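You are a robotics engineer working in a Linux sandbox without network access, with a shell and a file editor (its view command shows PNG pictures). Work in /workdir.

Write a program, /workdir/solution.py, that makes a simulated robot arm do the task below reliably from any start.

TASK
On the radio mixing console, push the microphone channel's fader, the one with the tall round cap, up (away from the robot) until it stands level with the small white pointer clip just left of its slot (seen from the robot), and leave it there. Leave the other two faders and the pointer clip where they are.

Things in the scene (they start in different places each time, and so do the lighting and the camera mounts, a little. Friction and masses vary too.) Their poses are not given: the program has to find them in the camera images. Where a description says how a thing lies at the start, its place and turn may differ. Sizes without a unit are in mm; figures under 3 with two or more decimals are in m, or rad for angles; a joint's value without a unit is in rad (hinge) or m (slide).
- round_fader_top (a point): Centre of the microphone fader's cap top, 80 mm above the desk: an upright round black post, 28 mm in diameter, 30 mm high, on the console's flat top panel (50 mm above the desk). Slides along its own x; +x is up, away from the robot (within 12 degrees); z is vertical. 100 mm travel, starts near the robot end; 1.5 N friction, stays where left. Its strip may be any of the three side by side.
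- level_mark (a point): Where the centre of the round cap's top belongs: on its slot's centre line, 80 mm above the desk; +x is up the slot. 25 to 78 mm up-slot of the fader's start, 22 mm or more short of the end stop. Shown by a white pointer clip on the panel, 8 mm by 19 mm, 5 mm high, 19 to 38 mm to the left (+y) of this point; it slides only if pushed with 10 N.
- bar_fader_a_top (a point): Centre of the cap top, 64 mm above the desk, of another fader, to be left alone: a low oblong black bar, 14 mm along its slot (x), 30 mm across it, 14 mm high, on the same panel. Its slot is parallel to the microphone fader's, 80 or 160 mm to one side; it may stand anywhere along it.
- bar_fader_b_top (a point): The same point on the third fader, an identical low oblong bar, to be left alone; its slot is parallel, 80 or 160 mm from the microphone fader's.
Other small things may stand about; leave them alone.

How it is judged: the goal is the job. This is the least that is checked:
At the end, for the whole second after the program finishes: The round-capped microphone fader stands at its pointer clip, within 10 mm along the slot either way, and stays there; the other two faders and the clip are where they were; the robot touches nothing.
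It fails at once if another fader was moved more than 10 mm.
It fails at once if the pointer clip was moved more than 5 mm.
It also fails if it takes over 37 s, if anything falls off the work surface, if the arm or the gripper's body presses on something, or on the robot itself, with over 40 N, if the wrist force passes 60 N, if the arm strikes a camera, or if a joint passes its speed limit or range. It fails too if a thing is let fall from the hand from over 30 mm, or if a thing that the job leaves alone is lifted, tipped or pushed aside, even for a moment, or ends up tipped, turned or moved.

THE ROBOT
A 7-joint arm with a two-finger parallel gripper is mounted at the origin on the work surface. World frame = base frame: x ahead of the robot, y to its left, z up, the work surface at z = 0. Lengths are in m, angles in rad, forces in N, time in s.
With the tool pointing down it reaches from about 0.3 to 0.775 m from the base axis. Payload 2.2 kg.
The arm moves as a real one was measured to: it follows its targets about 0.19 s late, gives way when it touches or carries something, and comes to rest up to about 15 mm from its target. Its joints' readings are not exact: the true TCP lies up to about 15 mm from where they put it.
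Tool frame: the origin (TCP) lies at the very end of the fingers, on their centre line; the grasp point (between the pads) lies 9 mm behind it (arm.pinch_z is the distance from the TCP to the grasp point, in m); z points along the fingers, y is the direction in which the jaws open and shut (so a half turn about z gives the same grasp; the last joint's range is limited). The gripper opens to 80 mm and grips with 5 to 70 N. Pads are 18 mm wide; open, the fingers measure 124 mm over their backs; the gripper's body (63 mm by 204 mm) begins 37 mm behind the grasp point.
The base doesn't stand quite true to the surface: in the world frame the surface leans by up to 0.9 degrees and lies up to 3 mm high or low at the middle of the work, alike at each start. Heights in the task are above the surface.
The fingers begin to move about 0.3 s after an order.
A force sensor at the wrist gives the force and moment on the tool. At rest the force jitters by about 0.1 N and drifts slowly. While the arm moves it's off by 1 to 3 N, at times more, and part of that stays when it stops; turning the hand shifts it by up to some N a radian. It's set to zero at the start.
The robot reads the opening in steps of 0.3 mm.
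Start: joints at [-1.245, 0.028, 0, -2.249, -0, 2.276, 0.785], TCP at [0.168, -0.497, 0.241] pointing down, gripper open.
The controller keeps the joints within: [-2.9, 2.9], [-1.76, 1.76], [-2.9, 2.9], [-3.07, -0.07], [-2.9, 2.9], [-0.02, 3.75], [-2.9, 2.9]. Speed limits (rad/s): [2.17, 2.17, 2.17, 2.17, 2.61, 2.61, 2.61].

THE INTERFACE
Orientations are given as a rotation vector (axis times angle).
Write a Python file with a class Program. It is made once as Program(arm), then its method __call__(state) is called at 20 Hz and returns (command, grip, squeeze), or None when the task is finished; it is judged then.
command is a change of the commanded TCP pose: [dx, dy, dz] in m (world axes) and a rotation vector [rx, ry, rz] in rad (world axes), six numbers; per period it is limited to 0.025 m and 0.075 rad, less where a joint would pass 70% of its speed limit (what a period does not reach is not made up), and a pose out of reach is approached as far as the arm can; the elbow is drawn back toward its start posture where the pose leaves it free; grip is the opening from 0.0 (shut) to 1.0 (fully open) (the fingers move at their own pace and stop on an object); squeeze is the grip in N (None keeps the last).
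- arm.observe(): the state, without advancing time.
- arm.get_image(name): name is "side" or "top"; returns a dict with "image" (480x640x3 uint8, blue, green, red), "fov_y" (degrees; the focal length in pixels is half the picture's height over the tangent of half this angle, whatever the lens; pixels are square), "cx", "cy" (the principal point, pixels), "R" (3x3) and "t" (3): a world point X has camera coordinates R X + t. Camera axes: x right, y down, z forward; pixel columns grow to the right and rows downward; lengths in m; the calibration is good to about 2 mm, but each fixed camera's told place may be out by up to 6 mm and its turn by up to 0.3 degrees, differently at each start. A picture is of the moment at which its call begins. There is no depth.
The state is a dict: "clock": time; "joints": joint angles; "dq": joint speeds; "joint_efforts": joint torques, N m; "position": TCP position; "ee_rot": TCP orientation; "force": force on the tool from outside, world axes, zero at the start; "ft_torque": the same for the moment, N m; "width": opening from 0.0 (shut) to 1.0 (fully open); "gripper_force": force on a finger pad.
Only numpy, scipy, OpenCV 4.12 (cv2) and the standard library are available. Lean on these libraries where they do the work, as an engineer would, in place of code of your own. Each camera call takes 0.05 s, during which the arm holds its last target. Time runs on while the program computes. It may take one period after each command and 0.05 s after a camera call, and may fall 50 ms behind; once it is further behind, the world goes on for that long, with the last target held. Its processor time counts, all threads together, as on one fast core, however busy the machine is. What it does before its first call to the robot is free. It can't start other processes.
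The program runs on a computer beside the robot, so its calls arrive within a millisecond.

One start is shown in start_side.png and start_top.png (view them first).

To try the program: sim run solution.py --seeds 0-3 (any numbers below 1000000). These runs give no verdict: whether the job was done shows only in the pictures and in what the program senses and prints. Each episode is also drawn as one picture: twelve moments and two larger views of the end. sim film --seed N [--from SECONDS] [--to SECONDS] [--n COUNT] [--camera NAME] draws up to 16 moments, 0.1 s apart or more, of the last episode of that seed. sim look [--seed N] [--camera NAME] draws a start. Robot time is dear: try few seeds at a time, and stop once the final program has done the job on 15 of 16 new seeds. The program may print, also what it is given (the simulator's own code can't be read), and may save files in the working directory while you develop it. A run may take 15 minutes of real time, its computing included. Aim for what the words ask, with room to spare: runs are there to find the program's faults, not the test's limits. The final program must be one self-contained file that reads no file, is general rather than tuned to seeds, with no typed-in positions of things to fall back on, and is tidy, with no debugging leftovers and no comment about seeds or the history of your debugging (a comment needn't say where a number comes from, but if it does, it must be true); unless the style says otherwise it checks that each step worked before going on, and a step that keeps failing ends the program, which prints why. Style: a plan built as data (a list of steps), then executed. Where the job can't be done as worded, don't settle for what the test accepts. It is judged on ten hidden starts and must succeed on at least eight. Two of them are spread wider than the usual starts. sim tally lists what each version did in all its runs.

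View /workdir/start_side.png

View /workdir/start_top.png

```bash
cd /workdir; ls -la; sim --help; sim run --help; sim look --help; sim film --help; python3 -V; nproc
```

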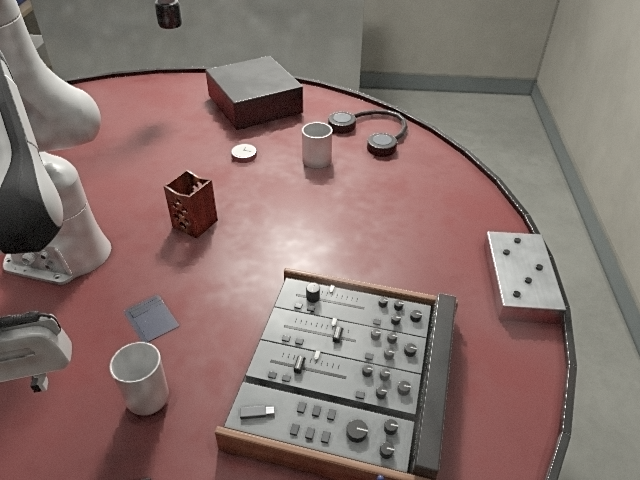

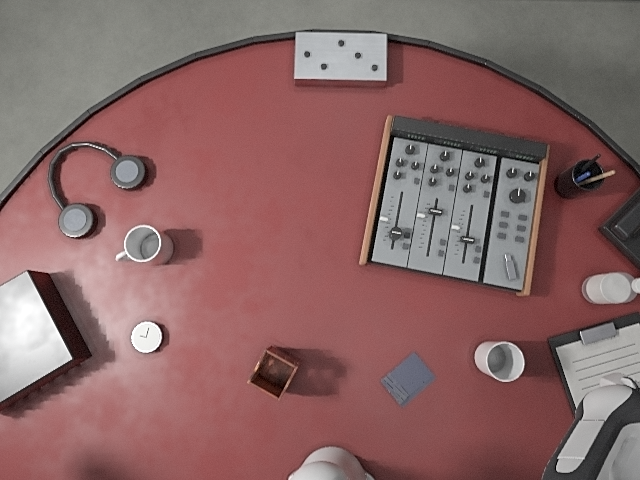

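```text
total 848
drwxr-xr-x  3 agent agent   4096 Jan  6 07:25 .
drwxr-xr-x 23 root  root    4096 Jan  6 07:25 ..
drwxr-xr-x  2 agent agent   4096 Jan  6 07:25 pics
-rw-r--r--  1 agent agent 434090 Jan  1  1970 start_side.png
-rw-r--r--  1 agent agent 420337 Jan  1  1970 start_top.png
usage: sim [-h] {run,look,film,tally} ...

positional arguments:
  {run,look,film,tally}

options:
  -h, --help            show this help message and exit
usage: sim run [-h] [--seeds SEEDS] [--film] program

positional arguments:
  program

options:
  -h, --help     show this help message and exit
  --seeds SEEDS
  --film
usage: sim look [-h] [--seed SEED] [--camera CAMERA]

options:
  -h, --help       show this help message and exit
  --seed SEED
  --camera CAMERA
usage: sim film [-h] [--seed SEED] [--from START] [--to STOP] [--n N]
                [--camera CAMERA]

options:
  -h, --help       show this help message and exit
  --seed SEED
  --from START
  --to STOP
  --n N
  --camera CAMERA
Python 3.13.15
4
```

```bash
cd /workdir; python3 -c "
import cv2,numpy as np
a=cv2.imread('start_top.png')[105:305,350:560];b=cv2.imread('start_side.png')[250:450,230:440]
cv2.imwrite('z.png',np.hstack([cv2.resize(x,None,fx=4,fy=4,interpolation=cv2.INTER_CUBIC) for x in (a,b)]))"; sim look --seed 1; sim look --seed 2 --camera top; ls pics; sim tally
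```

View /workdir/z.png

```text
picture: /workdir/pics/look_1.png
picture: /workdir/pics/look_2.png
look_1.png
look_2.png
no runs yet
```

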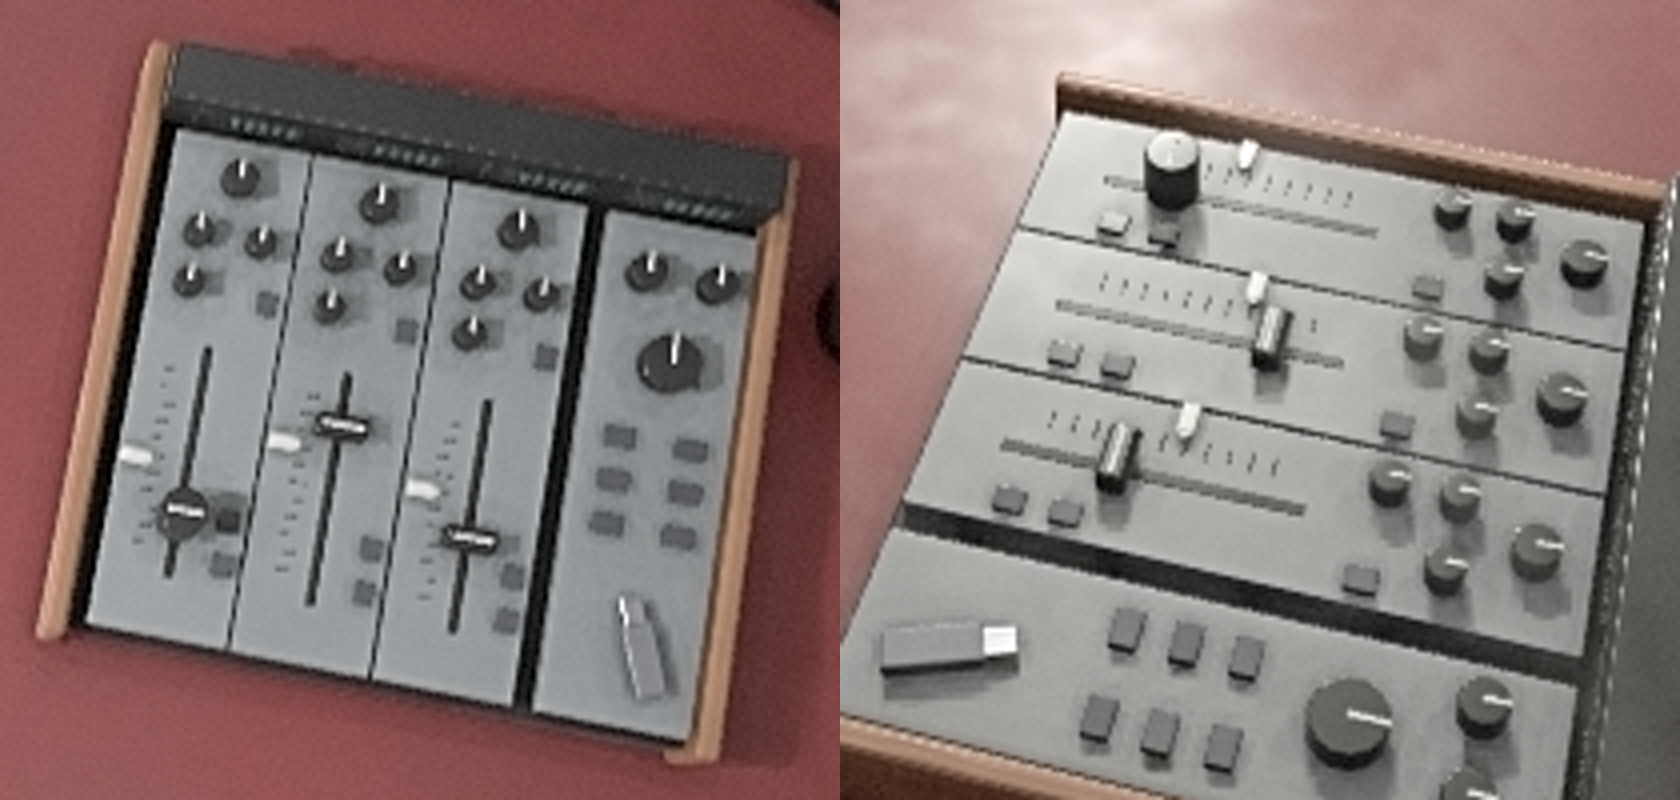

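```bash
cd /workdir; mkdir -p data; cat > cap.py <<'E'
import pickle,glob,numpy as np
class Program:
    def __init__(s,arm): s.arm=arm
    def __call__(s,st):
        d={n:s.arm.get_image(n) for n in('top','side')}
        d['st']=st
        k=int(abs(np.sum(d['top']['t']))*1e9)%10**7
        pickle.dump(d,open('/workdir/data/c%07d.pkl'%k,'wb'))
        print(k,[(n,np.round(-np.array(d[n]['R']).T@d[n]['t'],3),d[n]['fov_y'],d[n]['cx'],d[n]['cy']) for n in('top','side')],st['ee_rot'],s.arm.pinch_z)
        return None
E
time sim run cap.py --seeds 0-11; ls data pics
```

View /workdir/pics/look_1.png

```text
seed 0: ran (1.4 s)
  peaks (forces smoothed over 0.04 s; joint_speed as a share of its limit): {'wrist_N': 0.06, 'joint_speed': 0.0}
  printed:
    8766304 [('top', array([0.342, 0.008, 1.229]), 48.22523319015357, 325.5583152802253, 228.1446856504726), ('side', array([ 0.61 , -0.859,  0.847]), 46.42188606546728, 316.3799795788122, 236.39560787914345)] [ 2.55149486e+00 -1.83118117e+00  2.18398197e-03] 0.0088
seed 1: ran (1.47 s, 0.07 s of it while the program computed)
  peaks (forces smoothed over 0.04 s; joint_speed as a share of its limit): {'wrist_N': 0.06, 'joint_speed': 0.0}
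  printed:
    4345604 [('top', array([0.324, 0.018, 1.251]), 48.22523319015357, 325.5583152802253, 228.1446856504726), ('side', array([ 0.609, -0.844,  0.863]), 46.42188606546728, 316.3799795788122, 236.39560787914345)] [ 2.55149914e+00 -1.83117321e+00  2.18845132e-03] 0.0088
seed 2: ran (1.4 s)
  peaks (forces smoothed over 0.04 s; joint_speed as a share of its limit): {'wrist_N': 0.06, 'joint_speed': 0.0}
  printed:
    5890802 [('top', array([0.335, 0.035, 1.258]), 48.22523319015357, 325.5583152802253, 228.1446856504726), ('side', array([ 0.606, -0.841,  0.885]), 46.42188606546728, 316.3799795788122, 236.39560787914345)] [ 2.55150130e+00 -1.83115879e+00  2.19411142e-03] 0.0088
seed 3: ran (1.47 s, 0.07 s of it while the program computed)
  peaks (forces smoothed over 0.04 s; joint_speed as a share of its limit): {'wrist_N': 0.06, 'joint_speed': 0.0}
  printed:
    391503 [('top', array([0.349, 0.019, 1.257]), 48.22523319015357, 325.5583152802253, 228.1446856504726), ('side', array([ 0.59 , -0.835,  0.848]), 46.42188606546728, 316.3799795788122, 236.39560787914345)] [ 2.55149424e+00 -1.83118414e+00  2.19436493e-03] 0.0088
seed 4: ran (1.63 s, 0.23 s of it while the program computed)
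  peaks (forces smoothed over 0.04 s; joint_speed as a share of its limit): {'wrist_N': 0.06, 'joint_speed': 0.0}
  printed:
    2227698 [('top', array([0.326, 0.006, 1.252]), 48.22523319015357, 325.5583152802253, 228.1446856504726), ('side', array([ 0.625, -0.872,  0.877]), 46.42188606546728, 316.3799795788122, 236.39560787914345)] [ 2.55150390e+00 -1.83116364e+00  2.19403369e-03] 0.0088
seed 5: ran (1.51 s, 0.11 s of it while the program computed)
  peaks (forces smoothed over 0.04 s; joint_speed as a share of its limit): {'wrist_N': 0.06, 'joint_speed': 0.0}
  printed:
    302533 [('top', array([0.336, 0.029, 1.241]), 48.22523319015357, 325.5583152802253, 228.1446856504726), ('side', array([ 0.592, -0.847,  0.867]), 46.42188606546728, 316.3799795788122, 236.39560787914345)] [ 2.55150966e+00 -1.83116670e+00  2.18143087e-03] 0.0088
seed 6: ran (1.4 s)
  peaks (forces smoothed over 0.04 s; joint_speed as a share of its limit): {'wrist_N': 0.06, 'joint_speed': 0.0}
  printed:
    1193059 [('top', array([0.363, 0.003, 1.243]), 48.22523319015357, 325.5583152802253, 228.1446856504726), ('side', array([ 0.61 , -0.857,  0.861]), 46.42188606546728, 316.3799795788122, 236.39560787914345)] [ 2.55149075e+00 -1.83116990e+00  2.19570390e-03] 0.0088
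seed 7: ran (1.4 s)
  peaks (forces smoothed over 0.04 s; joint_speed as a share of its limit): {'wrist_N': 0.06, 'joint_speed': 0.0}
  printed:
    3537799 [('top', array([0.323, 0.009, 1.234]), 48.22523319015357, 325.5583152802253, 228.1446856504726), ('side', array([ 0.592, -0.862,  0.867]), 46.42188606546728, 316.3799795788122, 236.39560787914345)] [ 2.55150036e+00 -1.83118354e+00  2.17488742e-03] 0.0088
seed 8: ran (1.4 s)
  peaks (forces smoothed over 0.04 s; joint_speed as a share of its limit): {'wrist_N': 0.06, 'joint_speed': 0.0}
  printed:
    1383291 [('top', array([0.355, 0.026, 1.247]), 48.22523319015357, 325.5583152802253, 228.1446856504726), ('side', array([ 0.624, -0.856,  0.887]), 46.42188606546728, 316.3799795788122, 236.39560787914345)] [ 2.55148237e+00 -1.83118789e+00  2.20653923e-03] 0.0088
seed 9: ran (1.4 s)
  peaks (forces smoothed over 0.04 s; joint_speed as a share of its limit): {'wrist_N': 0.06, 'joint_speed': 0.0}
  printed:
    6650995 [('top', array([0.335, 0.018, 1.255]), 48.22523319015357, 325.5583152802253, 228.1446856504726), ('side', array([ 0.623, -0.842,  0.87 ]), 46.42188606546728, 316.3799795788122, 236.39560787914345)] [ 2.55150019e+00 -1.83114880e+00  2.20673731e-03] 0.0088
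seed 10: ran (1.4 s)
  peaks (forces smoothed over 0.04 s; joint_speed as a share of its limit): {'wrist_N': 0.06, 'joint_speed': 0.0}
  printed:
    5347263 [('top', array([0.362, 0.011, 1.26 ]), 48.22523319015357, 325.5583152802253, 228.1446856504726), ('side', array([ 0.625, -0.838,  0.885]), 46.42188606546728, 316.3799795788122, 236.39560787914345)] [ 2.55150262e+00 -1.83117412e+00  2.18526967e-03] 0.0088
seed 11: ran (1.4 s)
  peaks (forces smoothed over 0.04 s; joint_speed as a share of its limit): {'wrist_N': 0.06, 'joint_speed': 0.0}
  printed:
    9285124 [('top', array([0.332, 0.01 , 1.261]), 48.22523319015357, 325.5583152802253, 228.1446856504726), ('side', array([ 0.617, -0.861,  0.89 ]), 46.42188606546728, 316.3799795788122, 236.39560787914345)] [ 2.55149853e+00 -1.83117841e+00  2.18686696e-03] 0.0088
12 run
data:
c0302533.pkl
c0391503.pkl
c1193059.pkl
c1383291.pkl
c2227698.pkl
c3537799.pkl
c4345604.pkl
c5347263.pkl
c5890802.pkl
c6650995.pkl
c8766304.pkl
c9285124.pkl

pics:
look_1.png
look_2.png

real	0m27.796s
user	0m0.028s
sys	0m0.004s
```

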